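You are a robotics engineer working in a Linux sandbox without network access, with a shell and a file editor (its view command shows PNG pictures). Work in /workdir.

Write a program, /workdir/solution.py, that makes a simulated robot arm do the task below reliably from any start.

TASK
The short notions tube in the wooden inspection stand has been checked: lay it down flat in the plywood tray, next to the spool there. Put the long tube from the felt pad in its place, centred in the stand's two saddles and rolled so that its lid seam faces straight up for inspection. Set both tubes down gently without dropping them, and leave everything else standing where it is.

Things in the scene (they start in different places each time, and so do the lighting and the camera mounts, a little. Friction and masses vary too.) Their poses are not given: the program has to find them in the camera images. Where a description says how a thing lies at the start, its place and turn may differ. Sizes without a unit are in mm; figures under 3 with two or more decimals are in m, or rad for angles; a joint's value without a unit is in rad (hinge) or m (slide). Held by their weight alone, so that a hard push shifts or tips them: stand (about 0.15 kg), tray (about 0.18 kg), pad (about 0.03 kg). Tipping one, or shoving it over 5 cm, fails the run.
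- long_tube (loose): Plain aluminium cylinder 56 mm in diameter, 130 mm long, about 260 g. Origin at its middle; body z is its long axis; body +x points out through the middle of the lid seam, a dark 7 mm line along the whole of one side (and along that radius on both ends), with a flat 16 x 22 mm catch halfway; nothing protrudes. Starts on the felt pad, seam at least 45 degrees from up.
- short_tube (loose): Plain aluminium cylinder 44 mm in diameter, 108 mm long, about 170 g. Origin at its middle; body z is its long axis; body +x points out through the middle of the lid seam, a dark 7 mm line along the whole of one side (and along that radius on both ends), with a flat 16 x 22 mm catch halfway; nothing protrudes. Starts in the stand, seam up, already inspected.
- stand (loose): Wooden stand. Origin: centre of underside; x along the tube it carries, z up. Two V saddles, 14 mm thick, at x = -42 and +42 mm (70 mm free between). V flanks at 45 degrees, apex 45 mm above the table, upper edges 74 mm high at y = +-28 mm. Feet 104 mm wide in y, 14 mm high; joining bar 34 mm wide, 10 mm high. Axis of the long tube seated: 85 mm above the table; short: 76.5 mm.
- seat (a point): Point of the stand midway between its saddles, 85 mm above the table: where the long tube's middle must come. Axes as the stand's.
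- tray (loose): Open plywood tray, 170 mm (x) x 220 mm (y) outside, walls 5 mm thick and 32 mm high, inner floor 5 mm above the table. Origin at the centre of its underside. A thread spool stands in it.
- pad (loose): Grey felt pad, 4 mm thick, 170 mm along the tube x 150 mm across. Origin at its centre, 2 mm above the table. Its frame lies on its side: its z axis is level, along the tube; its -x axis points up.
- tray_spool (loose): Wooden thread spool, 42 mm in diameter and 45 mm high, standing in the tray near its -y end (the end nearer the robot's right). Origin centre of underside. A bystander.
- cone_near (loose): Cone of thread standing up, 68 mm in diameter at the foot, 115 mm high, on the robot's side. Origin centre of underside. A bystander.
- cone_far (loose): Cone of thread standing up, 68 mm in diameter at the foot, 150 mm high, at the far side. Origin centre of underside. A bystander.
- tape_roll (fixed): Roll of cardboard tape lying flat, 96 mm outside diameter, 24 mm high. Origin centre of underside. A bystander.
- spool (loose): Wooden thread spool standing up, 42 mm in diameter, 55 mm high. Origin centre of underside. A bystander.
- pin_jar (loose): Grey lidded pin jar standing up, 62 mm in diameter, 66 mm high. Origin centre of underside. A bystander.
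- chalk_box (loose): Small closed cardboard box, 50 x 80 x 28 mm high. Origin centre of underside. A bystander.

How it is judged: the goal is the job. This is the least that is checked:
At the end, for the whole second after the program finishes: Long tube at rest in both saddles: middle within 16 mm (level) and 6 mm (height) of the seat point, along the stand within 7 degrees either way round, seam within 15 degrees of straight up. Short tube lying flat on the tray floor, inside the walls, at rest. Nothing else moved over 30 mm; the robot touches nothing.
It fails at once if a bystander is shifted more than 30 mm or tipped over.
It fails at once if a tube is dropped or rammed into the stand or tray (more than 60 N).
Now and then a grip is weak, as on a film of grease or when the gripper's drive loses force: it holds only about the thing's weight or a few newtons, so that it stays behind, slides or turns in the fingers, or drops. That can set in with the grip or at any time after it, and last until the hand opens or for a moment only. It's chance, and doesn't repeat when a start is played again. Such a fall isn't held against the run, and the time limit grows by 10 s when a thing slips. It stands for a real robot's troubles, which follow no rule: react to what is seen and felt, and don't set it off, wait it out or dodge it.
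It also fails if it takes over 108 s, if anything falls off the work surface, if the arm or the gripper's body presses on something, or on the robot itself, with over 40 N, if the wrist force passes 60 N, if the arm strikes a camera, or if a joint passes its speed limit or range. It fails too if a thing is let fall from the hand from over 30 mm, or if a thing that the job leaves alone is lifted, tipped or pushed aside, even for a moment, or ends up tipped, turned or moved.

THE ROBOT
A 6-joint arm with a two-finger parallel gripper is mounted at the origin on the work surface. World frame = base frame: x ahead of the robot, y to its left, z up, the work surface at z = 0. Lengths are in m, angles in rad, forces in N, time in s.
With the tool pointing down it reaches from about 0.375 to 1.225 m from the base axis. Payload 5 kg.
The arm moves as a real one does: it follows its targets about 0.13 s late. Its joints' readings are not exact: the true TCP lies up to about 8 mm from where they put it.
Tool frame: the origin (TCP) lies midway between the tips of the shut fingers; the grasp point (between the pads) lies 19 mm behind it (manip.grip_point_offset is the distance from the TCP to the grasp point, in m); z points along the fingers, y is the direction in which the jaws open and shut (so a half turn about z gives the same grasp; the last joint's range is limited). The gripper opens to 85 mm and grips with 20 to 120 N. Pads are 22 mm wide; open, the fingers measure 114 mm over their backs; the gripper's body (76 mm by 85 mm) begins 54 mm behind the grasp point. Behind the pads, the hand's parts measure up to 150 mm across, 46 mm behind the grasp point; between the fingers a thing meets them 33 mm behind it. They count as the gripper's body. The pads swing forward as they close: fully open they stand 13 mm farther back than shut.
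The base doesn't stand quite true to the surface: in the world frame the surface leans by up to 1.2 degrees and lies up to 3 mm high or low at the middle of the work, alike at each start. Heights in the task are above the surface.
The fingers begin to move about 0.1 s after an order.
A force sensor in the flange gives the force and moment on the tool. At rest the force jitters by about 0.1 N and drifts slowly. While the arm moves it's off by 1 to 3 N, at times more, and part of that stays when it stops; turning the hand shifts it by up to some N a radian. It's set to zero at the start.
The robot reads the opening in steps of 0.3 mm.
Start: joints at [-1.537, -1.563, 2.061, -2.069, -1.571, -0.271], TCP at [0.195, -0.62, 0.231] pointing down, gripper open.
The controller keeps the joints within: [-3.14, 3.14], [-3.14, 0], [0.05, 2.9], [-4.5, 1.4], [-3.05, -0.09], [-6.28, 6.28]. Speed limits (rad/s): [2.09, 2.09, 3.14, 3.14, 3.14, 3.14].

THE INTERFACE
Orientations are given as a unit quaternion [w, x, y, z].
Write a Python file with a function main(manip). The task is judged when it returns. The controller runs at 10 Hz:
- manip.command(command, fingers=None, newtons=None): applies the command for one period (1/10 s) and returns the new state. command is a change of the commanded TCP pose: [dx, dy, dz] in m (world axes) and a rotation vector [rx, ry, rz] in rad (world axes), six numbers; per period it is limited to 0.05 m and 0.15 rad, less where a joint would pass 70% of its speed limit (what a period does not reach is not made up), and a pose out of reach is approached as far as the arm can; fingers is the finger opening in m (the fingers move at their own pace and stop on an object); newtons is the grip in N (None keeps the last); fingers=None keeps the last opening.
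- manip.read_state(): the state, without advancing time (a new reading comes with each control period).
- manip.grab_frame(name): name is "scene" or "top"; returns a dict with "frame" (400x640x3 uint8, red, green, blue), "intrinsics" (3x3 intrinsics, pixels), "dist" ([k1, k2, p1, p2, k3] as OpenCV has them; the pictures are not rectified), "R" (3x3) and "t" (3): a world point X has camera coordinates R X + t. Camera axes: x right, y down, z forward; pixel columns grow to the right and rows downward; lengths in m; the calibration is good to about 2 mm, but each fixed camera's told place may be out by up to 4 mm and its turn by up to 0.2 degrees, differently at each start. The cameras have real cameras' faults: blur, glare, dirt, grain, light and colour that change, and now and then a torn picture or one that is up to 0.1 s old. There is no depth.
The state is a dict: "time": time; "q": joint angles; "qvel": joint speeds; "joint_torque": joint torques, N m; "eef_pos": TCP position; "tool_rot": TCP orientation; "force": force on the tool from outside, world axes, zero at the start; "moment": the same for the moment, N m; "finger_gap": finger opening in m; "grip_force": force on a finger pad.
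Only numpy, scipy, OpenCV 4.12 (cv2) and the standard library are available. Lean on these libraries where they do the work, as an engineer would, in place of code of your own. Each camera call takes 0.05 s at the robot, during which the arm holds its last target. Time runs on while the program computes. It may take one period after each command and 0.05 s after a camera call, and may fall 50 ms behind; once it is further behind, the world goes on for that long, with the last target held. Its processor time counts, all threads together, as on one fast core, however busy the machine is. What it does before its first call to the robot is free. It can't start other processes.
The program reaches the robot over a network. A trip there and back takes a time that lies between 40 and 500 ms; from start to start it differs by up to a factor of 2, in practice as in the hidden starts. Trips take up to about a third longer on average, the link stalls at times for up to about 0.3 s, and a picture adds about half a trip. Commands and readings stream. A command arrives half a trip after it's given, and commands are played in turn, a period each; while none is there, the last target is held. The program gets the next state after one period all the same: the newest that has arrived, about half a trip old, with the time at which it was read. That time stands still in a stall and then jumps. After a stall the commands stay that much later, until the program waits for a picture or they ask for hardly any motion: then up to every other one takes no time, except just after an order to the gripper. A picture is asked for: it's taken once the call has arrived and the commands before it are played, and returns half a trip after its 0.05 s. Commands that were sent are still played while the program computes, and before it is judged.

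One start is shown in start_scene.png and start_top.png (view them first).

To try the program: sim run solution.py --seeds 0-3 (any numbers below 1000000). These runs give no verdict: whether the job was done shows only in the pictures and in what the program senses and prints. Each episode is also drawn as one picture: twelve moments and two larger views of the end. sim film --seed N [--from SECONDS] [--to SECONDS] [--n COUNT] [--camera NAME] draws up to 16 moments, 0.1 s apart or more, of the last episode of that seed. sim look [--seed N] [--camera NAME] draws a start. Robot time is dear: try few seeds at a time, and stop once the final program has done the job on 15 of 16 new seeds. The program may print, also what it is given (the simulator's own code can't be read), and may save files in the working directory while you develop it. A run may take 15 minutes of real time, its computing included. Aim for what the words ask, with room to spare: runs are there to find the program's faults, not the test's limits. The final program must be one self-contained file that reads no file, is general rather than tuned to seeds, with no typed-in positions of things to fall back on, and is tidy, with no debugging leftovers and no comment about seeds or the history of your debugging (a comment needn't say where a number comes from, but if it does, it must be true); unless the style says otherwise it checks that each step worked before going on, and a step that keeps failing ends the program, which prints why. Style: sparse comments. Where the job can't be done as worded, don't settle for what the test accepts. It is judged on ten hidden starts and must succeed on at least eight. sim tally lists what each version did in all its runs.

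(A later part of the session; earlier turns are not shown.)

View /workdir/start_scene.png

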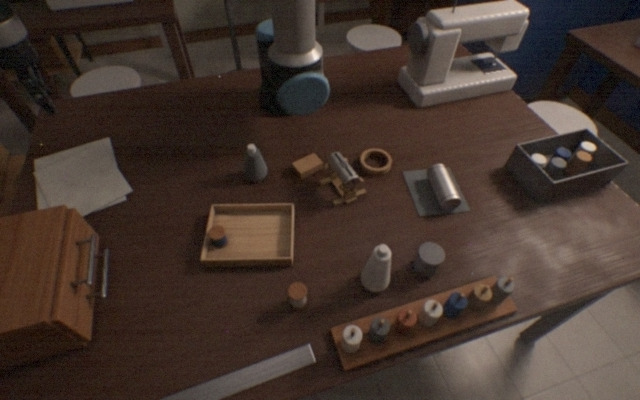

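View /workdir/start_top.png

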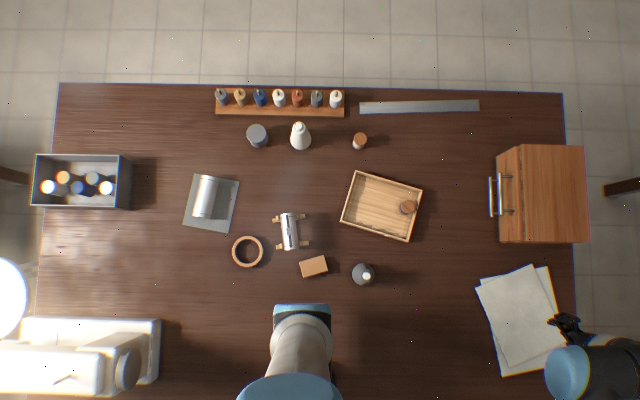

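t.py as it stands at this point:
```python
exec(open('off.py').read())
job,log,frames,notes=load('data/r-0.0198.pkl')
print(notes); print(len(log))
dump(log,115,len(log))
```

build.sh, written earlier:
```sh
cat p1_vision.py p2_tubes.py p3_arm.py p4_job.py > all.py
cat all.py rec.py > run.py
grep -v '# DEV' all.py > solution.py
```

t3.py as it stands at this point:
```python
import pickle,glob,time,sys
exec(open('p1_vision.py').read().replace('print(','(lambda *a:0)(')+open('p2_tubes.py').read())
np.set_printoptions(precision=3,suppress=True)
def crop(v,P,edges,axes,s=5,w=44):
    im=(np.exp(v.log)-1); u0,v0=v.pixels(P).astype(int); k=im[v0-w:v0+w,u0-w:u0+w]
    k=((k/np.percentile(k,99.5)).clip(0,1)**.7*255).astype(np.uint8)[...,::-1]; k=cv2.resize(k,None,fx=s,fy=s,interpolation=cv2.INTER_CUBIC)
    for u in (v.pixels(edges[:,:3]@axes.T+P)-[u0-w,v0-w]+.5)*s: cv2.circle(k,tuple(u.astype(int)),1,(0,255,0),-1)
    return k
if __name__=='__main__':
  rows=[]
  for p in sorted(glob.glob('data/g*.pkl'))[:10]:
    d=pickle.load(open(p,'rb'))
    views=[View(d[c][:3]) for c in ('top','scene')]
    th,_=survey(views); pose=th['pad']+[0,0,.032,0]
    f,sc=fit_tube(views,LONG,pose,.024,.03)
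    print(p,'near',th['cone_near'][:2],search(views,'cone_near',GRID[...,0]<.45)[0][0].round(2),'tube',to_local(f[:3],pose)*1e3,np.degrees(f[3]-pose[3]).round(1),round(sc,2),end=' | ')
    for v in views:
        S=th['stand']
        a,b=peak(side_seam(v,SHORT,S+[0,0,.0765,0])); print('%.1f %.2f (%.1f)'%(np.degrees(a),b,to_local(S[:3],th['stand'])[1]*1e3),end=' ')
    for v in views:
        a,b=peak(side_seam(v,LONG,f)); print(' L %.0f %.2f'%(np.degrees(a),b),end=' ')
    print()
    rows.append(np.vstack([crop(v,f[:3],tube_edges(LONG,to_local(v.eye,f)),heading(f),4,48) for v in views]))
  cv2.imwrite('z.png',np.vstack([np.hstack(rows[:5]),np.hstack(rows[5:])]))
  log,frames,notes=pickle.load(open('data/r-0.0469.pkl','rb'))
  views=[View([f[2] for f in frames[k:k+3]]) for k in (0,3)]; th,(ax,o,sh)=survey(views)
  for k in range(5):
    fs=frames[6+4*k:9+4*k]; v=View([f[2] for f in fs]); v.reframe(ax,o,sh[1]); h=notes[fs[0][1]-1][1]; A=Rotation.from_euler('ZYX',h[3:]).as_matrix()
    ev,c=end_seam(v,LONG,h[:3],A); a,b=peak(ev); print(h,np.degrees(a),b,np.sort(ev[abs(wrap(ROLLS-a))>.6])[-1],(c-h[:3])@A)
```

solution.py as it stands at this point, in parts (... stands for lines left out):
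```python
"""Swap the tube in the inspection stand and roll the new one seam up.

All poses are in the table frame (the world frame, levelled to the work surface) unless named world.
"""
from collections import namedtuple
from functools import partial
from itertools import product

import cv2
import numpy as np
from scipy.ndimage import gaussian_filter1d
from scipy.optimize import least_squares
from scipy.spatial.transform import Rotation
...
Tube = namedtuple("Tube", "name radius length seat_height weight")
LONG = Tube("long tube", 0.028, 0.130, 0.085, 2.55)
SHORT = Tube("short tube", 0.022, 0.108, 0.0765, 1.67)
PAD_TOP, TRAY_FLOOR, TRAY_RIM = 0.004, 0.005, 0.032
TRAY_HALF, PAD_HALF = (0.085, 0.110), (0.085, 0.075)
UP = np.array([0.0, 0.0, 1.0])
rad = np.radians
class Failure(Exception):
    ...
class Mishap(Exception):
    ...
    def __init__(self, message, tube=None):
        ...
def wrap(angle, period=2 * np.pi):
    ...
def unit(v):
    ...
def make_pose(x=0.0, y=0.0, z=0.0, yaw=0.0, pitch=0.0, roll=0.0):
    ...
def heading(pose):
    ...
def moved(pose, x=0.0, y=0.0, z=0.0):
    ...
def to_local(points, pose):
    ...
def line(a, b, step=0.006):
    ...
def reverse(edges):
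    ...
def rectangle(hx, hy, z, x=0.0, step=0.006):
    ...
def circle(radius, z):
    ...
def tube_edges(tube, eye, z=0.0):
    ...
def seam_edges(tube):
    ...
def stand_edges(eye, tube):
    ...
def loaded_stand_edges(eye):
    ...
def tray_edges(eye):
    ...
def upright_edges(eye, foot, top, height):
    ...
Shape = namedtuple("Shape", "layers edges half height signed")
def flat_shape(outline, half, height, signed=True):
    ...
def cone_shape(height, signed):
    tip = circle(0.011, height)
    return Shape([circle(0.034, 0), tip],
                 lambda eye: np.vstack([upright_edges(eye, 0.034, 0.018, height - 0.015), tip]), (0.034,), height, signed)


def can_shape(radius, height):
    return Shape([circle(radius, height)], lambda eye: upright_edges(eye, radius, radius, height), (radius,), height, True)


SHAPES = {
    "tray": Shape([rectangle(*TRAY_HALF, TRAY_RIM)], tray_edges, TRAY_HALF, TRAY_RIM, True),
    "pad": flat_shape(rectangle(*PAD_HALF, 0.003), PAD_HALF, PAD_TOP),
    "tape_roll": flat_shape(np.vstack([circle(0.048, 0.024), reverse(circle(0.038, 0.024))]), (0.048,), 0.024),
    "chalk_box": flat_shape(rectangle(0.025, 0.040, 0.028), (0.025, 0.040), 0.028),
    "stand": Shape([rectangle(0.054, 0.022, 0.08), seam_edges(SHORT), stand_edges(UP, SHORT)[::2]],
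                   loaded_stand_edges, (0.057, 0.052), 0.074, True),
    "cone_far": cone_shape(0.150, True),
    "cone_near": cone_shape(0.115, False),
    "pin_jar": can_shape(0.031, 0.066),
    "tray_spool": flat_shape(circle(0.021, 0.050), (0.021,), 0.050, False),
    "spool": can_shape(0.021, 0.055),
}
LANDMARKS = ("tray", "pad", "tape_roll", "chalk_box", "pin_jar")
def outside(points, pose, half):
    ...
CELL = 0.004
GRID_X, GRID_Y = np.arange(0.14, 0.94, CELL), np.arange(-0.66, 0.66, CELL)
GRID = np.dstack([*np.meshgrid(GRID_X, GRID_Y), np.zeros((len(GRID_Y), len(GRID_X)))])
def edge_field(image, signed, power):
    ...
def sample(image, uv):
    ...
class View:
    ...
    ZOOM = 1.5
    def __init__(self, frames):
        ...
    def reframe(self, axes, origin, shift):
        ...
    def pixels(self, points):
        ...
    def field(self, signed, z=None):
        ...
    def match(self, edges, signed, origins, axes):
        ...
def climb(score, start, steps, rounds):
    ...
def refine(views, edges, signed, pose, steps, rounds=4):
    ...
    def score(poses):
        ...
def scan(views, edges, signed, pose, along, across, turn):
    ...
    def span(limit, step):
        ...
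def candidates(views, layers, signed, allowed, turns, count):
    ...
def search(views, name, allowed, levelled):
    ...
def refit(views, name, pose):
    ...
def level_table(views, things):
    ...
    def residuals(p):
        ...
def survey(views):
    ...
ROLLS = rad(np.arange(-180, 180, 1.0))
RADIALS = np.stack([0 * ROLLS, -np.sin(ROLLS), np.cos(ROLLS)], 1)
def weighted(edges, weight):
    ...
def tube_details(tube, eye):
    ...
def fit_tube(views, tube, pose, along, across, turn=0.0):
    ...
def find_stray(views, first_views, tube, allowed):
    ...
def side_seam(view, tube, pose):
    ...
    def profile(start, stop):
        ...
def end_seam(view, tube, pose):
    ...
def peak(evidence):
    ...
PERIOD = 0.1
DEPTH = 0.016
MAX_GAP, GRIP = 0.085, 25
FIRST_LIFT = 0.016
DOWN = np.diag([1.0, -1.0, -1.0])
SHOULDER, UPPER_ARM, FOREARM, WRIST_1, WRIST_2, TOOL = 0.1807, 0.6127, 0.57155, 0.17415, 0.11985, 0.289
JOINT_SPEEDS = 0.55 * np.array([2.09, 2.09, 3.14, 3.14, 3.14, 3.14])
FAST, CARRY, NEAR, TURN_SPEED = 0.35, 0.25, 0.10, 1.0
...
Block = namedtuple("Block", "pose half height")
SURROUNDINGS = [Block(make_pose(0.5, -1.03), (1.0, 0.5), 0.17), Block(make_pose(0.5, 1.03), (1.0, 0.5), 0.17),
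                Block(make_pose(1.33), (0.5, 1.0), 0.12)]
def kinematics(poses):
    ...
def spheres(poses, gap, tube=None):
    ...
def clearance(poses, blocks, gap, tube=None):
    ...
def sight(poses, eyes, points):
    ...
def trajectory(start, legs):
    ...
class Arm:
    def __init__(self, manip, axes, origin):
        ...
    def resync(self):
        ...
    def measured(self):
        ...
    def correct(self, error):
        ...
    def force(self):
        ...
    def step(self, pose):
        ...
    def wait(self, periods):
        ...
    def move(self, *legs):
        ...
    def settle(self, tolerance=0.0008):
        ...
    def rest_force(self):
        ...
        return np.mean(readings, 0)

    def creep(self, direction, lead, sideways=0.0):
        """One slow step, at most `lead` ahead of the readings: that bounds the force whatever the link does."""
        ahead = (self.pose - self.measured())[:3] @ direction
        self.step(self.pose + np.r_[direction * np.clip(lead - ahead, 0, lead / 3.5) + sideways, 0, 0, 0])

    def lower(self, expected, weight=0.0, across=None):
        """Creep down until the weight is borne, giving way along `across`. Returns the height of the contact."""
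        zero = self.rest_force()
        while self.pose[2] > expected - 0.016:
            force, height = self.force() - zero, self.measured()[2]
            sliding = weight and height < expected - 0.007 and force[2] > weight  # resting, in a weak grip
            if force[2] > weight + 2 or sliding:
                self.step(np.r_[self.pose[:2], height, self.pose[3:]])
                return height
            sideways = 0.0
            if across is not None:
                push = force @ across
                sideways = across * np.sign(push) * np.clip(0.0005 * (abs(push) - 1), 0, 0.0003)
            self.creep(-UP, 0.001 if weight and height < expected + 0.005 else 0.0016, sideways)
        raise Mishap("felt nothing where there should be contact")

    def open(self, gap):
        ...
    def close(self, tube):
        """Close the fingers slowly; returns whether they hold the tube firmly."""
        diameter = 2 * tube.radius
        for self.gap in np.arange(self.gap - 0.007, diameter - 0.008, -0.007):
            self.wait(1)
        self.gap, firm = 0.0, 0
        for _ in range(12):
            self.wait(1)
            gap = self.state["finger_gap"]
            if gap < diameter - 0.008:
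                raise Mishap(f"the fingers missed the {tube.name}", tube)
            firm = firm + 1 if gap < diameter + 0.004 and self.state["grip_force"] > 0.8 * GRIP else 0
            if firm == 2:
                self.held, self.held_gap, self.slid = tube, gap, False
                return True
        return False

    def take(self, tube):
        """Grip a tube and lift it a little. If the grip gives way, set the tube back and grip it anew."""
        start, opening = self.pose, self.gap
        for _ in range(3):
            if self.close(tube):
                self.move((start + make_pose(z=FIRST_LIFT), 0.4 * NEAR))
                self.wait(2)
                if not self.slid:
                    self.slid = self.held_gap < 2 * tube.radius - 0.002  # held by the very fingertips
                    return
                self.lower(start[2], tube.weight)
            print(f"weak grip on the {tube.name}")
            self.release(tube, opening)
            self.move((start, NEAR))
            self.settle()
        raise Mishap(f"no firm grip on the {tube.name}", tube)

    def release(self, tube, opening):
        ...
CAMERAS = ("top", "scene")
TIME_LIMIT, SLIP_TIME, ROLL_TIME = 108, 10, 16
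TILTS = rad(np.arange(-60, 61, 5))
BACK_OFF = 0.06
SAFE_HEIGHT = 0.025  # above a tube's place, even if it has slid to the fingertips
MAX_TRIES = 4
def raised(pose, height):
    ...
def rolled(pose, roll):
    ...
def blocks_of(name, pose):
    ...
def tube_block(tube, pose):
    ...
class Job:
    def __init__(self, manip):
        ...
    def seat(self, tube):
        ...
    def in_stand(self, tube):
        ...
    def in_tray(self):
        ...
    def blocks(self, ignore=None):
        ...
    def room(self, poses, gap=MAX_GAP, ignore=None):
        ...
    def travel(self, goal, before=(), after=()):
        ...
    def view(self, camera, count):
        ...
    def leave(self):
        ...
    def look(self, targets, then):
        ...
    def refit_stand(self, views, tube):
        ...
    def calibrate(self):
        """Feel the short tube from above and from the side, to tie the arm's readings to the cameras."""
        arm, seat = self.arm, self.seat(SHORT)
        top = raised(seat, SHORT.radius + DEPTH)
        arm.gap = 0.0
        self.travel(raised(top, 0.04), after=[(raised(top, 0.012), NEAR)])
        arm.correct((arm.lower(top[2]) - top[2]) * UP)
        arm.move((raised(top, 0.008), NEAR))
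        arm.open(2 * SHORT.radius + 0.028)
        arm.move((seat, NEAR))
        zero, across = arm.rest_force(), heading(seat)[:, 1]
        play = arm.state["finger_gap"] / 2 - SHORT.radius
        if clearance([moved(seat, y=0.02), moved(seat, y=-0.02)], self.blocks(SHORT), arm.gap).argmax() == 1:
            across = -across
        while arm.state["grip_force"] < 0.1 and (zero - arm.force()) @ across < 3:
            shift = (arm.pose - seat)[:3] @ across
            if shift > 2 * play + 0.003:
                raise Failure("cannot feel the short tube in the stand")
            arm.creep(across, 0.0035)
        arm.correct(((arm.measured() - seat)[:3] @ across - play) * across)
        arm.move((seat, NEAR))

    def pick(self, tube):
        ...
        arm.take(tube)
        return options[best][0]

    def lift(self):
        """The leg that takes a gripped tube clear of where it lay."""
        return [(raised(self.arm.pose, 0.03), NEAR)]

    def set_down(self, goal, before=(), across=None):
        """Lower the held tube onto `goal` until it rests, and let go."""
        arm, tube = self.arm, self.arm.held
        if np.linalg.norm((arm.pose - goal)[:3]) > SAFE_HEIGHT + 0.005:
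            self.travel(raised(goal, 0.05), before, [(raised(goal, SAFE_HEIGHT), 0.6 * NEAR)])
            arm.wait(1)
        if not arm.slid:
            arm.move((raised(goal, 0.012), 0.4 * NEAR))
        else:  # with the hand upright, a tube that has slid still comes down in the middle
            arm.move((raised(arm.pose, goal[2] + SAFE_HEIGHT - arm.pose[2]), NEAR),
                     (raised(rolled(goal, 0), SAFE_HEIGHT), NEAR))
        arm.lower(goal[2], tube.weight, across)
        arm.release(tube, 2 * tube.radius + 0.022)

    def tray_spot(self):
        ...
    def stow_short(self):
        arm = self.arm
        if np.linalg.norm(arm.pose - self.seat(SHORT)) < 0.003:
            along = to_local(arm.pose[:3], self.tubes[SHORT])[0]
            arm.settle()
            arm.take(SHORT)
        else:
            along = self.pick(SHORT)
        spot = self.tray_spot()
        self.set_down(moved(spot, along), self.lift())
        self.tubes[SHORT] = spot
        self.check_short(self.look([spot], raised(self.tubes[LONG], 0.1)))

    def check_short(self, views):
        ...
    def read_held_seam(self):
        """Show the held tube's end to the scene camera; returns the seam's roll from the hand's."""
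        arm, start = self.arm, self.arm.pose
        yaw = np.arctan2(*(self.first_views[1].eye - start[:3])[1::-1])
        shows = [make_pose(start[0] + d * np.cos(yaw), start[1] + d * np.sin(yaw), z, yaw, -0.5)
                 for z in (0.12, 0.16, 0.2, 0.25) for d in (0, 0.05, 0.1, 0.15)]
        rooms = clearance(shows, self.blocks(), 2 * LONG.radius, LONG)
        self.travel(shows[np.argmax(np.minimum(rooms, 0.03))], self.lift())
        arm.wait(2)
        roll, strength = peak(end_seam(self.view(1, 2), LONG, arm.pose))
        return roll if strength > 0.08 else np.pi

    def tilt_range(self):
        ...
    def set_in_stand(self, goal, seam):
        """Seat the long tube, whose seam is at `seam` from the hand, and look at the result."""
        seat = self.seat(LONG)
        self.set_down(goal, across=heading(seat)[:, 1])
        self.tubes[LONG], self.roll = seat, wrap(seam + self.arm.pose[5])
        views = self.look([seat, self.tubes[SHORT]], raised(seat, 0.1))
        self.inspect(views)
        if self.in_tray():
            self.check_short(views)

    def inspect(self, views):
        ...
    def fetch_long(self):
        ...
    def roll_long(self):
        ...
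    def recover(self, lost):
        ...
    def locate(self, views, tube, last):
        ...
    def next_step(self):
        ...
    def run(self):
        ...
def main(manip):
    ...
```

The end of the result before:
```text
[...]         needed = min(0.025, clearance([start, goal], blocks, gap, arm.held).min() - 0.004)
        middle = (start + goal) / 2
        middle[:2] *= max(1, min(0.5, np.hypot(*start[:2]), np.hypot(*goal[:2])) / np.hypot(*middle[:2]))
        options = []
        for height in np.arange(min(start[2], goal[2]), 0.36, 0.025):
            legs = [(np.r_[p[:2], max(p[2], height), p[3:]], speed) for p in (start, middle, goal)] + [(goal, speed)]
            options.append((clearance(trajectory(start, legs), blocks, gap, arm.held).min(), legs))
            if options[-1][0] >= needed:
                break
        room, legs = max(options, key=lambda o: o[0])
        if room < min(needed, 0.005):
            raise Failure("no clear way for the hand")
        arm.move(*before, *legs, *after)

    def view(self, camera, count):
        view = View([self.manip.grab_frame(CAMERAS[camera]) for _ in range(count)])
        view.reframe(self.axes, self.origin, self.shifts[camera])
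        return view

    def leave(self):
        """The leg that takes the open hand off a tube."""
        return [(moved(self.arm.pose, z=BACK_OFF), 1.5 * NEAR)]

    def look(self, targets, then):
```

```bash
cd /workdir && cat > t.py <<'E'
import pickle,glob,os,numpy as np
np.set_printoptions(precision=1,suppress=True,linewidth=200)
for f in sorted(glob.glob('data/r*.pkl'),key=os.path.getmtime):
    d=pickle.load(open(f,'rb'))
    if len(d)<3 or not d[2]: continue
    print(f,[ (n[0],n[2][1][2],n[2][2:]) and '%d:%.1f%s'%(n[0],n[2][1][2],n[2][3] if len(n[2])>3 else '') for n in d[2] if n[2][0]=='set down'], [n[2][1] for n in d[2] if n[2][0]=='bias'], [n[2][1:] for n in d[2] if n[2][0]=='held seam'])
for k in ('-0.0339','-0.0122'):
    for n in pickle.load(open('data/r%s.pkl'%k,'rb'))[2]: print(n[0],*n[2])
E
python3 t.py; cat v2.py
```

```text
data/r-0.0469.pkl [] [array([-0.3, -3.5, -3.8])] [(np.float64(119.0), np.float32(0.3))]
data/r-0.0292.pkl [] [array([-1. ,  4.9, -5.3])] [(np.float64(-55.7), np.float32(0.46))]
data/r-0.0265.pkl [] [array([ 0.9,  4.4, -6.2])] [(np.float64(-61.3), np.float32(0.41))]
data/r-0.0587.pkl [] [array([0. , 0. , 1.9])] [(np.float64(136.5), np.float32(0.35))]
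data/r-0.0400.pkl [] [array([ 0.5,  2.1, -2.4])] [(np.float64(169.6), np.float32(0.34))]
data/r-0.0561.pkl [] [array([-1.1,  5.1, -5.3])] [(np.float64(101.0), np.float32(0.3))]
data/r-0.0216.pkl [] [array([ 0.9,  2.9, -6.4])] [(np.float64(172.7), np.float32(0.34))]
data/r-0.0127.pkl [] [array([ 0.7,  2.9, -2.3])] [(np.float64(-144.4), np.float32(0.31))]
data/r-0.0478.pkl [] [array([ 0.3, -2.1, -2.3])] []
data/r-0.0218.pkl [] [array([-0.2, -2.4, -0.9])] [(np.float64(161.7), np.float32(0.43))]
data/r-0.0193.pkl ['228:0.8'] [array([ 0. , -0.6, -1.5])] [(np.float64(-160.7), np.float32(0.53)), (np.float64(-131.1), np.float32(0.52))]
data/r-0.0075.pkl ['207:2.0', '319:9.1SLID', '435:3.9', '527:5.8'] [array([-1.2,  5.4, -2.8])] [(np.float64(-145.0), np.float32(0.18))]
data/r-0.0283.pkl ['205:-0.5', '479:1.1', '585:1.5', '689:1.4', '795:1.4', '899:1.6'] [array([ 0. , -0.9,  0.3])] [(np.float64(-116.2), np.float32(0.41))]
data/r-0.0480.pkl ['223:-0.9'] [array([-1.3,  4.2, -1.8])] [(np.float64(-104.1), np.float32(0.53))]
data/r-0.0402.pkl ['258:-0.5', '551:-0.3', '691:1.1'] [array([-0. ,  1. , -7.7])] [(np.float64(162.3), np.float32(0.53))]
data/r-0.0198.pkl [] [array([ 0. ,  0.1, -1.1])] []
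data/r-0.0422.pkl ['228:0.3', '390:1.9', '518:4.8'] [array([ 0.6,  3.4, -4.2])] [(np.float64(-167.7), np.float32(0.81))]
data/r-0.0122.pkl ['210:9.0', '366:4.0', '507:-0.0'] [array([-0.5, -3.1, -0.7])] [(np.float64(102.6), np.float32(0.42))]
data/r-0.0339.pkl ['234:1.1', '394:-0.1', '521:0.4', '635:1.1'] [array([ 0.7,  3. , -5.9])] [(np.float64(97.2), np.float32(0.08))]
0 stand moved [1.9 0.2 0. ] 0.3 1.22
0 things {'tray': [0.51, 0.0, 0.1], 'pad': [0.49, 0.27, 0.07], 'stand': [0.64, -0.26, -0.24]} 1 [0.5 0.3 0.  0.1 0.  0. ] 0.91
136 bias [ 0.7  3.  -5.9]
136 step stow_short
234 set down [0.  0.  1.1] 0.0 
259 short in tray [3.2 1.5 0. ] 1.03
259 step fetch_long
313 held seam 97.2 0.08
313 tilts [-60.  60.]
394 set down [ 0.  -0.  -0.1] -19.0 
420 stand moved [1. 1. 0.] 3.7 1.15
420 long in stand [-6.3  0.4  0. ] 1.4 1.37
420 seam expected 78.6 seen 29.7 0.13 [(-59.4, 0.08), (29.7, 0.13)]
420 short in tray [3.7 1.7 0. ] 1.1
420 step roll_long
420 tilts [-60.  60.]
521 set down [0.  0.  0.4] -39.0 
550 stand moved [-0.6  1.9  0. ] -2.3 1.13
550 long in stand [ 2.3 -0.1  0. ] 1.1 1.26
550 seam expected 0.0 seen 11.6 1.07 [(10.9, 0.66), (12.6, 0.42)]
550 short in tray [3.4 1.7 0. ] 1.07
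550 step roll_long
550 tilts [-60.  60.]
635 set down [0.  0.  1.1] -6.0 
661 stand moved [0.6 0.9 0. ] 0.0 1.14
661 long in stand [0.2 0.  0. ] -0.3 1.34
661 seam expected 0.0 seen -1.9 1.13 [(-1.8, 0.62), (-2.0, 0.52)]
661 short in tray [3.7 1.7 0. ] 1.08
661 step None
0 stand moved [0.9 2.4 0. ] -1.4 1.21
0 things {'tray': [0.66, 0.06, 0.09], 'pad': [0.55, -0.24, -0.29], 'stand': [0.47, 0.33, -0.17]} 2 [ 0.5 -0.2  0.  -0.3  0.   0. ] 1.28
134 bias [-0.5 -3.1 -0.7]
134 step stow_short
210 set down [0. 0. 9.] 0.0 
238 short in tray [-3.9 -7.2  0. ] 1.42
238 step fetch_long
290 held seam 102.6 0.42
290 tilts [-50.  60.]
366 set down [0. 0. 4.] -21.0 
390 stand moved [-0.3 -1.1  0. ] -1.4 1.24
390 long in stand [ 3.1 -2.   0. ] 0.0 1.51
390 seam expected 81.3 seen 79.2 0.39 [(78.5, 0.21), (80.0, 0.19)]
390 short in tray [-4.1 -7.2  0. ] 1.4
390 step roll_long
390 tilts [-50.  55.]
507 set down [-0. -0. -0.] -40.0 
531 stand moved [0. 1. 0.] -0.9 1.32
531 long in stand [-0.8 -2.2  0. ] -0.3 1.55
531 seam expected 0.0 seen -2.1 0.75 [(-1.3, 0.57), (-3.3, 0.19)]
531 short in tray [-4.1 -6.9  0. ] 1.4
531 step None
from off import *
import off
off.note=lambda *a:0
def crop(v,P,pts,s=4,w=40):
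    im=(np.exp(v.log)-1); u0,v0=v.pixels(P).astype(int); k=im[v0-w:v0+w,u0-w:u0+w]
    k=((k/np.percentile(k,99.5)).clip(0,1)**.7*255).astype(np.uint8)[...,::-1]; k=cv2.resize(k,None,fx=s,fy=s,interpolation=cv2.INTER_CUBIC)
    for u in (v.pixels(pts)-[u0-w,v0-w]+.5)*s: cv2.circle(k,tuple(u.astype(int)),1,(0,255,0),-1)
    return k
def mk(j,fs):
    v=View([f[2] for f in fs]); v.reframe(j.axes,j.origin,j.shifts[CAMERAS.index(fs[0][0])]); return v
def held(j,log,fr,no):
    n=[n for n in no if n[2][0]=='held seam'][0]; b=[n for n in no if n[2][0]=='bias'][0][2][1]/1e3
    j.arm.state=log[n[0]][3]; j.arm.bias=b; return mk(j,fr[n[1]-2:n[1]]),j.arm.measured()
if __name__=='__main__':
  rows=[]
  for p in sys.argv[1:]:
    j,log,fr,no=load('data/r%s.pkl'%p); v,pose=held(j,log,fr,no)
    rim = circle(.028, 0)[:, [2, 0, 1, 5, 3, 4]]; axes=heading(pose); c=moved(pose,.065)[:3]
    span=np.arange(-.018,.0181,.001); o=c+np.array(list(product([0],span,span)))@axes.T
    c2=o[v.match(rim,False,o,np.broadcast_to(axes,(len(o),3,3))).argmax()]; r=peak(end_seam(v,LONG,pose))[0]
    print(p,(c2-c)@axes*1e3,np.degrees(r))
    row=[crop(v,c2,c2+np.vstack([rim[:,:3],np.linspace(0,.028,6)[:,None]*[0,-np.sin(r),np.cos(r)]])@axes.T,8,20)]
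    ns=[n for n in no if n[2][0]=='seam expected']
    for n in (ns[0],ns[-1]):
        vs=[mk(j,fr[n[1]-4:n[1]-2]),mk(j,fr[n[1]-2:n[1]])]; j.inspect(vs); S=j.things['stand']; T=j.tubes[LONG]
        for v in vs: row.append(crop(v,T[:3]-[0,0,.02],np.vstack([stand_edges(to_local(v.eye,S),LONG)[:,:3]@heading(S).T+S[:3],tube_edges(LONG,to_local(v.eye,T))[:,:3]@heading(T).T+T[:3]]),3,53)[:320,:320]); row[-1]=cv2.resize(row[-1],(320,320))
    rows.append(np.hstack(row))
  cv2.imwrite('z.png',np.vstack(rows))
```

```bash
cd /workdir && python3 v2.py -0.0339 -0.0122 && cat > t.py <<'E'
exec(open('off.py').read())
job,log,frames,notes=load('data/r-0.0122.pkl')
dump(log,138,216)
E
python3 t.py
```

View /workdir/z.png

```text
-0.0339 [ 0. 13.  4.] 97.29868553682773
-0.0122 [ -0. -12.  -2.] 102.67840121439033
stand moved [0.9 2.4 0. ] -1.4 1.21
things {'tray': [0.66, 0.06, 0.09], 'pad': [0.55, -0.24, -0.29], 'stand': [0.47, 0.33, -0.17]} 2 [ 0.548 -0.243  0.032 -0.254  0.     0.   ] 1.28
138 16.81 [0. 0. 0.] [465.4 324.4  58.4] F [ 1.6 -0.4  0.5] 65 gap71.9 0.0
139 16.91 [0. 0. 0.] [465.4 324.4  58.5] F [ 1.2 -0.4  0.4] 58 gap71.9 0.0
140 17.02 [0. 0. 0.] [465.4 324.4  58.5] F [ 1.3 -0.4  0.4] 51 gap71.9 0.0
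141 17.12 [0. 0. 0.] [465.4 324.4  58.5] F [ 1.3 -0.4  0.5] 44 gap65.3 0.0
142 17.21 [0. 0. 0.] [465.4 324.4  58.4] F [ 1.5 -0.5  0.2] 37 gap58.5 0.0
143 17.32 [0. 0. 0.] [465.4 324.4  58.4] F [ 1.4 -0.5  0.2] 0 gap51.1 0.0
144 17.41 [0. 0. 0.] [465.4 324.4  58.5] F [ 1.3 -0.4 -0. ] 0 gap44.3 0.0
145 17.51 [0. 0. 0.] [465.5 324.4  58.6] F [ 0.1 -1.1  3.7] 0 gap43.1 25.5
146 17.58 [0. 0. 0.] [465.5 324.4  58.6] F [ 0.3 -1.2  3.5] 0 gap43.1 25.5
147 17.71 [-0.   0.   0.5] [465.5 324.4  58.6] F [ 0.9 -1.2  2.6] 0 gap43.1 25.5
148 17.80 [-0.   0.   1.5] [465.5 324.4  58.6] F [ 0.8 -1.2  2.9] 0 gap43.1 25.5
149 17.92 [-0.1  0.   2.5] [465.5 324.4  58.6] F [ 1.7 -1.   1.6] 0 gap43.1 25.4
150 18.01 [-0.1  0.   3.5] [465.4 324.4  58.8] F [ 1.5 -0.1 -2.1] 0 gap43.1 25.7
151 18.12 [-0.1  0.   3.5] [465.2 324.3  59.8] F [ 1.3 -0.6 -2.7] 0 gap43.1 25.7
152 18.18 [-0.1  0.   2.5] [465.1 324.3  61. ] F [ 0.9 -0.4 -2.4] 0 gap43.1 25.7
153 18.32 [-0.   0.   1.5] [465.1 324.3  64.7] F [ 2.1 -0.2 -2.3] 0 gap43.1 25.7
154 18.41 [-0.   0.   0.5] [465.  324.4  67.8] F [ 2.2 -0.4 -2.4] 0 gap43.1 25.7
155 18.52 [0. 0. 0.] [465.  324.4  70.9] F [ 2.1 -1.3 -2.1] 0 gap43.1 25.8
156 18.61 [0. 0. 0.] [464.9 324.4  72.8] F [ 2.1 -0.9 -2.4] 0 gap43.1 25.8
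157 18.71 [0. 0. 0.] [464.9 324.4  73.9] F [ 1.8 -0.9 -2. ] 0 gap43.1 25.8
158 18.82 [-0.   0.   1.2] [464.9 324.3  74.2] F [ 1.9 -0.9 -2.5] 0 gap43.1 25.8
159 18.90 [-0.1  0.   3.7] [464.9 324.3  74.3] F [ 1.9 -0.8 -2.5] 0 gap43.1 25.8
160 18.90 [-0.1  0.   6.2] [464.9 324.3  74.3] F [ 1.9 -0.8 -2.5] 0 gap43.1 25.8
161 19.11 [ 1.3 -2.1  8.1] [464.8 324.3  75. ] F [ 1.8 -1.1 -2.8] 0 gap43.1 25.8
162 19.22 [ 4.5 -6.8  7.5] [464.7 324.3  77.7] F [ 1.2 -0.5 -3.3] 0 gap43.1 25.8
163 19.31 [  8.1 -12.    5.1] [464.7 324.2  81.9] F [ 1.1  0.  -3. ] 0 gap43.1 25.8
164 19.38 [ 11.7 -17.1   2.7] [465.  323.6  86.8] F [ 0.7  0.1 -3. ] 0 gap43.1 25.8
165 19.50 [ 13.8 -20.1   0.9] [467.8 319.5  95.5] F [ 0.7  0.3 -2.2] 0 gap43.1 25.8
166 19.62 [ 14.1 -20.6   0.3] [474.7 309.3 102.9] F [ 0.5  0.6 -1. ] 0 gap43.1 25.8
167 19.71 [ 14.1 -20.6   0.3] [483.5 296.7 106.6] F [ 0.5 -0.3 -0.4] 0 gap43.1 25.8
168 19.81 [ 14.1 -20.6   0.3] [495.7 279.  108.8] F [ 0.9 -0.2 -2.6] 0 gap43.1 25.8
169 19.91 [ 14.1 -20.6   0.3] [509.3 259.3 109.7] F [ 1.3 -0.4 -2.1] 0 gap43.1 25.8
170 20.02 [ 14.1 -20.6   0.3] [524.5 237.1 110.2] F [ 0.2 -0.9 -2.6] 0 gap43.1 25.8
171 20.11 [ 14.1 -20.6   0.3] [537.4 218.3 110.5] F [ 1.6 -0.9 -3.4] 0 gap43.1 25.8
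172 20.22 [ 14.1 -20.6   0.3] [552.7 196.  110.9] F [ 1.4 -1.1 -2.2] 0 gap43.1 25.8
173 20.32 [ 13.6 -19.7  -0.8] [566.8 175.4 111.3] F [ 1.4 -0.6 -2. ] 0 gap43.1 25.8
174 20.39 [ 11.3 -16.2  -5. ] [577.4 159.9 111.5] F [ 1.1 -1.3 -2.3] 0 gap43.1 25.8
175 20.50 [  7.9 -11.1 -10.5] [592.7 137.6 111.9] F [ 2.3 -0.2 -1.9] 0 gap43.1 25.8
176 20.62 [  4.4  -6.  -13.7] [608.9 114.2 111.6] F [ 2.3 -1.9 -1.3] 0 gap43.1 25.8
177 20.71 [  1.5  -1.7 -14.2] [620.3  97.6 109. ] F [ 2.3 -0.7 -1.5] 0 gap43.1 25.8
178 20.71 [  0.3  -0.  -11.5] [620.3  97.6 109. ] F [ 2.3 -0.7 -1.5] 0 gap43.1 25.8
179 20.92 [ 0.2 -0.  -7.4] [637.2  73.5  89.5] F [ 2.4 -1.  -1.5] 0 gap43.1 25.8
180 20.99 [ 0.1 -0.  -5. ] [639.8  69.9  79.4] F [ 2.2 -1.6 -2.2] 0 gap43.1 25.8
181 21.11 [ 0.1 -0.  -3.5] [641.4  67.7  64.5] F [ 2.6 -0.8 -3.2] 0 gap43.1 25.8
182 21.19 [ 0. -0. -2.] [641.6  67.4  56.1] F [ 3.1 -1.2 -2.3] 0 gap43.1 25.8
183 21.30 [ 0.  -0.  -0.6] [641.8  67.3  48.3] F [ 2.4 -0.1 -2.4] 0 gap43.1 25.8
184 21.42 [0. 0. 0.] [642.   67.3  42.9] F [ 1.6 -0.3 -2.3] 0 gap43.1 25.8
185 21.52 [ 0.  -0.  -0.5] [642.1  67.3  40. ] F [ 1.9 -0.8 -2.2] 0 gap43.1 25.8
186 21.61 [ 0.  -0.  -1.5] [642.1  67.3  38.7] F [ 2.  -0.1 -1.7] 0 gap43.1 25.8
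187 21.70 [ 0.1 -0.  -2.5] [642.2  67.3  38.2] F [ 2.2 -0.2 -1.3] 0 gap43.1 25.8
188 21.79 [ 0.1 -0.  -3.1] [642.2  67.3  37.9] F [ 2.1 -0.4 -1.6] 0 gap43.1 25.8
189 21.92 [ 0.1 -0.  -2.7] [642.3  67.3  36.7] F [ 2.6 -0.7 -1.5] 0 gap43.1 25.8
190 22.01 [ 0.  -0.  -1.7] [642.3  67.3  35. ] F [ 2.1 -0.6 -1.2] 0 gap43.1 25.8
191 22.12 [ 0.  -0.  -0.7] [642.4  67.3  32.1] F [ 1.7 -0.3 -1.6] 0 gap43.1 25.8
192 22.21 [ 0.  -0.  -0.1] [642.4  67.3  29.5] F [ 1.9 -0.5 -1.8] 0 gap43.1 25.8
193 22.32 [0. 0. 0.] [642.4  67.3  27.1] F [ 1.4 -0.6 -1.5] 0 gap43.1 25.8
194 22.42 [0. 0. 0.] [642.4  67.3  25.7] F [ 2.2 -0.7 -2.1] 0 gap43.1 25.8
195 22.52 [0. 0. 0.] [642.5  67.3  25.2] F [ 2.  -0.4 -1.5] 0 gap43.1 25.8
196 22.61 [0. 0. 0.] [642.5  67.3  25.1] F [ 1.9 -0.6 -1.5] 0 gap43.1 25.8
197 22.70 [0. 0. 0.] [642.5  67.3  25. ] F [ 1.8 -0.4 -1.7] 0 gap43.1 25.8
198 22.81 [ 0.  -0.  -0.5] [642.5  67.3  25. ] F [ 1.9 -0.5 -1.5] 0 gap43.1 25.8
199 22.90 [ 0.  -0.  -0.5] [642.5  67.3  25. ] F [ 1.9 -0.5 -1.6] 0 gap43.1 25.8
200 23.02 [ 0.  -0.  -0.5] [642.5  67.3  25. ] F [ 1.8 -0.5 -1.5] 0 gap43.1 25.8
201 23.12 [ 0.  -0.  -0.4] [642.5  67.3  24.8] F [ 1.8 -0.5 -1.6] 0 gap43.1 25.8
202 23.22 [ 0.  -0.  -0.2] [642.6  67.3  24.4] F [ 1.8 -0.6 -1.7] 0 gap43.1 25.8
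203 23.31 [ 0.  -0.  -0.4] [642.5  67.3  24. ] F [ 1.8 -0.6 -1.4] 0 gap43.1 25.8
204 23.41 [ 0.  -0.  -0.4] [642.5  67.3  23.5] F [ 1.8 -0.4 -1.8] 0 gap43.1 25.8
205 23.52 [ 0.  -0.  -0.4] [642.6  67.3  23.2] F [ 1.3 -0.6 -0.9] 0 gap43.1 25.8
206 23.60 [ 0.  -0.  -0.3] [642.6  67.3  23. ] F [ 1.2 -0.3  0.1] 0 gap43.1 25.9
207 23.71 [ 0.  -0.  -0.3] [642.7  67.3  22.6] F [ 0.9 -0.7  1. ] 0 gap43.1 26.0
208 23.82 [ 0.  -0.  -0.4] [642.8  67.3  22.2] F [ 0.8 -0.4  2.2] 0 gap43.1 26.1
209 23.89 [-0.   0.   1.2] [642.8  67.3  22. ] F [ 0.6 -0.5  3.1] 0 gap43.1 26.1
210 24.02 [0. 0. 0.] [642.9  67.3  21.6] F [ 0.1 -0.9  4.1] 0 gap43.1 26.2
211 24.10 [0. 0. 0.] [642.9  67.2  21.4] F [-0.1 -0.8  4.8] 0 gap43.1 26.3
212 24.22 [0. 0. 0.] [643.   67.2  21.9] F [ 2.4 -0.4  1.8] 43 gap43.1 26.1
213 24.30 [0. 0. 0.] [643.   67.2  22.2] F [ 2.6 -0.3  1. ] 45 gap43.1 26.1
214 24.38 [0. 0. 0.] [642.9  67.3  22.3] F [ 2.8 -0.5  0.7] 48 gap43.1 26.0
215 24.50 [0. 0. 0.] [642.9  67.2  22.3] F [ 2.5 -0.6  0.7] 66 gap43.1 26.0
```

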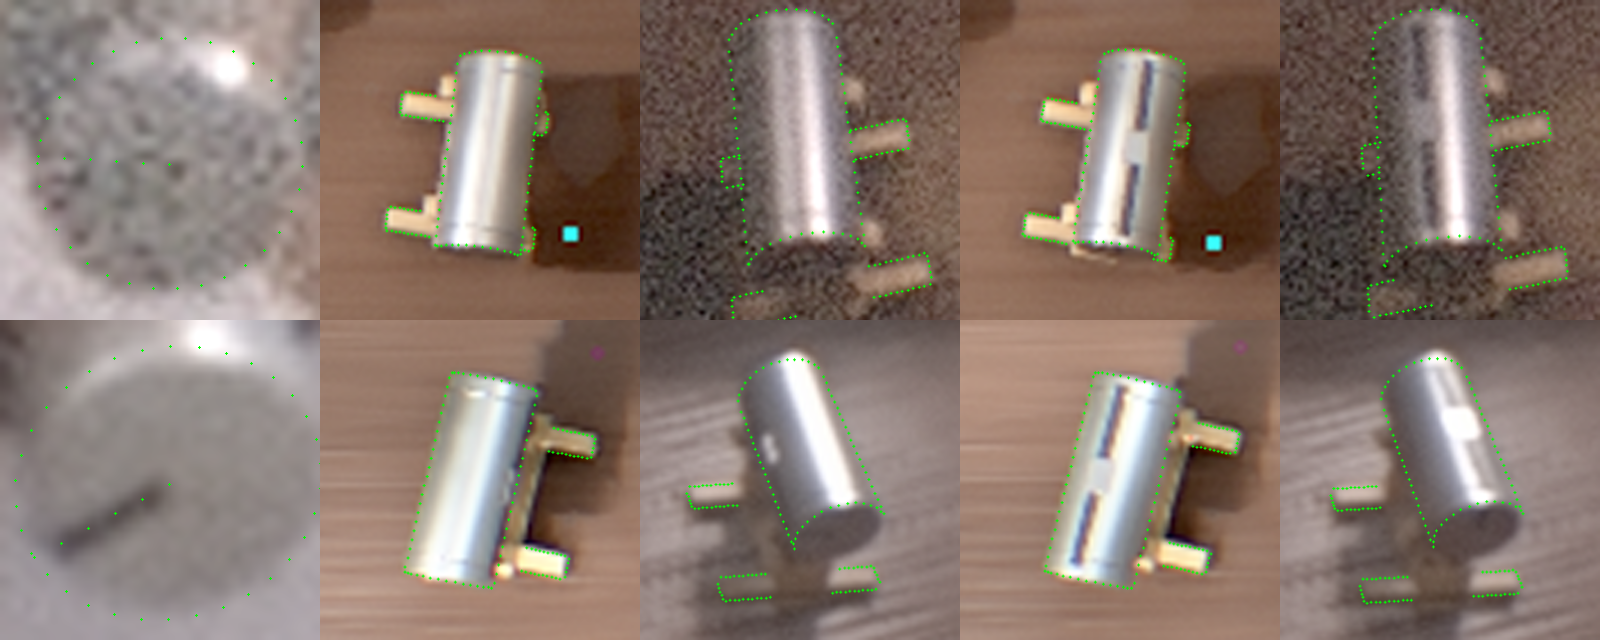

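```bash
cd /workdir && cat > ed.py <<'E'
def sub(f,a,b):
    s=open(f).read(); assert s.count(a)==1,(f,a,s.count(a)); open(f,'w').write(s.replace(a,b))
f='p3_arm.py'
sub(f,'''    def lower(self, expected, weight=0.0, across=None):
        """Creep down until the weight is borne, giving way along `across`. Returns the height of the contact."""
        zero = self.rest_force()
        while self.pose[2] > expected - 0.016:''','''    def lower(self, expected, weight=0.0, across=None, depth=0.016):
        """Creep down until the weight is borne, giving way along `across`. Returns whether contact was felt."""
        zero = self.rest_force()
        while self.pose[2] > expected - depth:''')
sub(f,'''                return height
''','''                return True
''')
sub(f,'''        raise Mishap("felt nothing where there should be contact")
''','''        return False
''')
sub(f,"self.lower(start[2], tube.weight)","self.lower(start[2], tube.weight, depth=0.0)")
f='p4_job.py'
sub(f,'''        arm.correct((arm.lower(top[2]) - top[2]) * UP)
''','''        if not arm.lower(top[2]):
            raise Failure("cannot feel the top of the short tube")
        arm.correct((arm.pose[2] - top[2]) * UP)
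''')
sub(f,"def set_down(self, goal, before=(), across=None):","def set_down(self, goal, margin, before=(), across=None):")
sub(f,'"""Lower the held tube onto `goal` until it rests, and let go."""','"""Lower the held tube onto `goal`, creeping from `margin` above it, and let go."""')
sub(f,"arm.move((raised(goal, 0.012), 0.4 * NEAR))","arm.move((raised(goal, margin), 0.4 * NEAR))")
sub(f,'''        arm.lower(goal[2], tube.weight, across)
''','''        if not arm.lower(goal[2], tube.weight, across):
            print(f"no contact felt well below the {tube.name}'s place: it must be resting in a weak grip")
''')
sub(f,"self.set_down(moved(spot, along), self.lift())","self.set_down(moved(spot, along), 0.016, self.lift())")
sub(f,"self.set_down(goal, across=","self.set_down(goal, 0.012, across=")
sub(f,'''        roll, strength = peak(end_seam(self.view(1, 2), LONG, arm.pose))
''','''        roll, strength = peak(end_seam(self.view(1, 2), LONG, arm.pose))
        if strength < 0.15:
            roll, strength = peak(end_seam(self.view(1, 6), LONG, arm.pose))
''')
f='p1_vision.py'
sub(f,"All poses are in the table frame (the world frame, levelled to the work surface) unless named world.","Poses are in the table frame: the world frame, levelled to the work surface.")
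sub(f,'''    if tube:
        hidden |=''','''    hidden |=''')
sub(f,'''    return Shape([circle(0.034, 0), tip],
                 lambda eye: np.vstack([upright_edges(eye, 0.034, 0.018, height - 0.015), tip]), (0.034,), height, signed)''','''    body = partial(upright_edges, foot=0.034, top=0.018, height=height - 0.015)
    return Shape([circle(0.034, 0), tip], lambda eye: np.vstack([body(eye), tip]), (0.034,), height, signed)''')
sub(f,'''    return Shape([circle(radius, height)], lambda eye: upright_edges(eye, radius, radius, height), (radius,), height, True)''','''    body = partial(upright_edges, foot=radius, top=radius, height=height)
    return Shape([circle(radius, height)], body, (radius,), height, True)''')
E
python3 ed.py && sh build.sh && awk 'length>120{print FILENAME": "FNR}' solution.py; grep -n "DEV\|note(" solution.py; python3 -m pyflakes solution.py 2>&1 | head; sim run run.py --seeds 24
```

```text
seed 24: ran (47.22 s, 1.31 s of it while the program computed)
  peaks (forces smoothed over 0.04 s; joint_speed as a share of its limit): {'wrist_N': 18.93, 'joint_speed': 0.53}
  printed:
    2.6 stand moved [0.2 1.1 0. ] -0.3 1.45
    2.6 things {'tray': [0.53, 0.4, -0.05], 'pad': [0.59, -0.35, 0.19], 'stand': [0.6, 0.1, -0.25]} 2 [ 0.587 -0.342  0.032  0.166  0.     0.   ] 1.4
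    15.0 bias [ 0.   0.1 -1.1]
    15.0 step stow_short
    23.6 set down [ 0.  -0.   7.4] 0.0 SLID
    28.3 short in tray [3.1 0.8 0. ] 1.18
    28.3 step fetch_long
    34.1 held seam 58.5 0.54
    34.1 tilts [-60.  60.]
    41.4 set down [ 0.  -0.1  0.6] -58.0 
    45.8 stand moved [0.1 1.7 0. ] 0.3 1.27
    45.8 long in stand [4.3 0.9 0. ] -1.4 1.64
    45.8 seam expected 0.0 seen 2.5 1.64 [(2.2, 0.97), (2.8, 0.68)]
    45.9 short in tray [3.1 1.3 0. ] 1.2
    45.9 step None
    Done: the short tube is in the tray, the long tube's seam 2 degrees from up.
    rec data/r-0.0198.pkl
seed 24 drawn, picture: /workdir/pics/film_32_24.png
1 run
```

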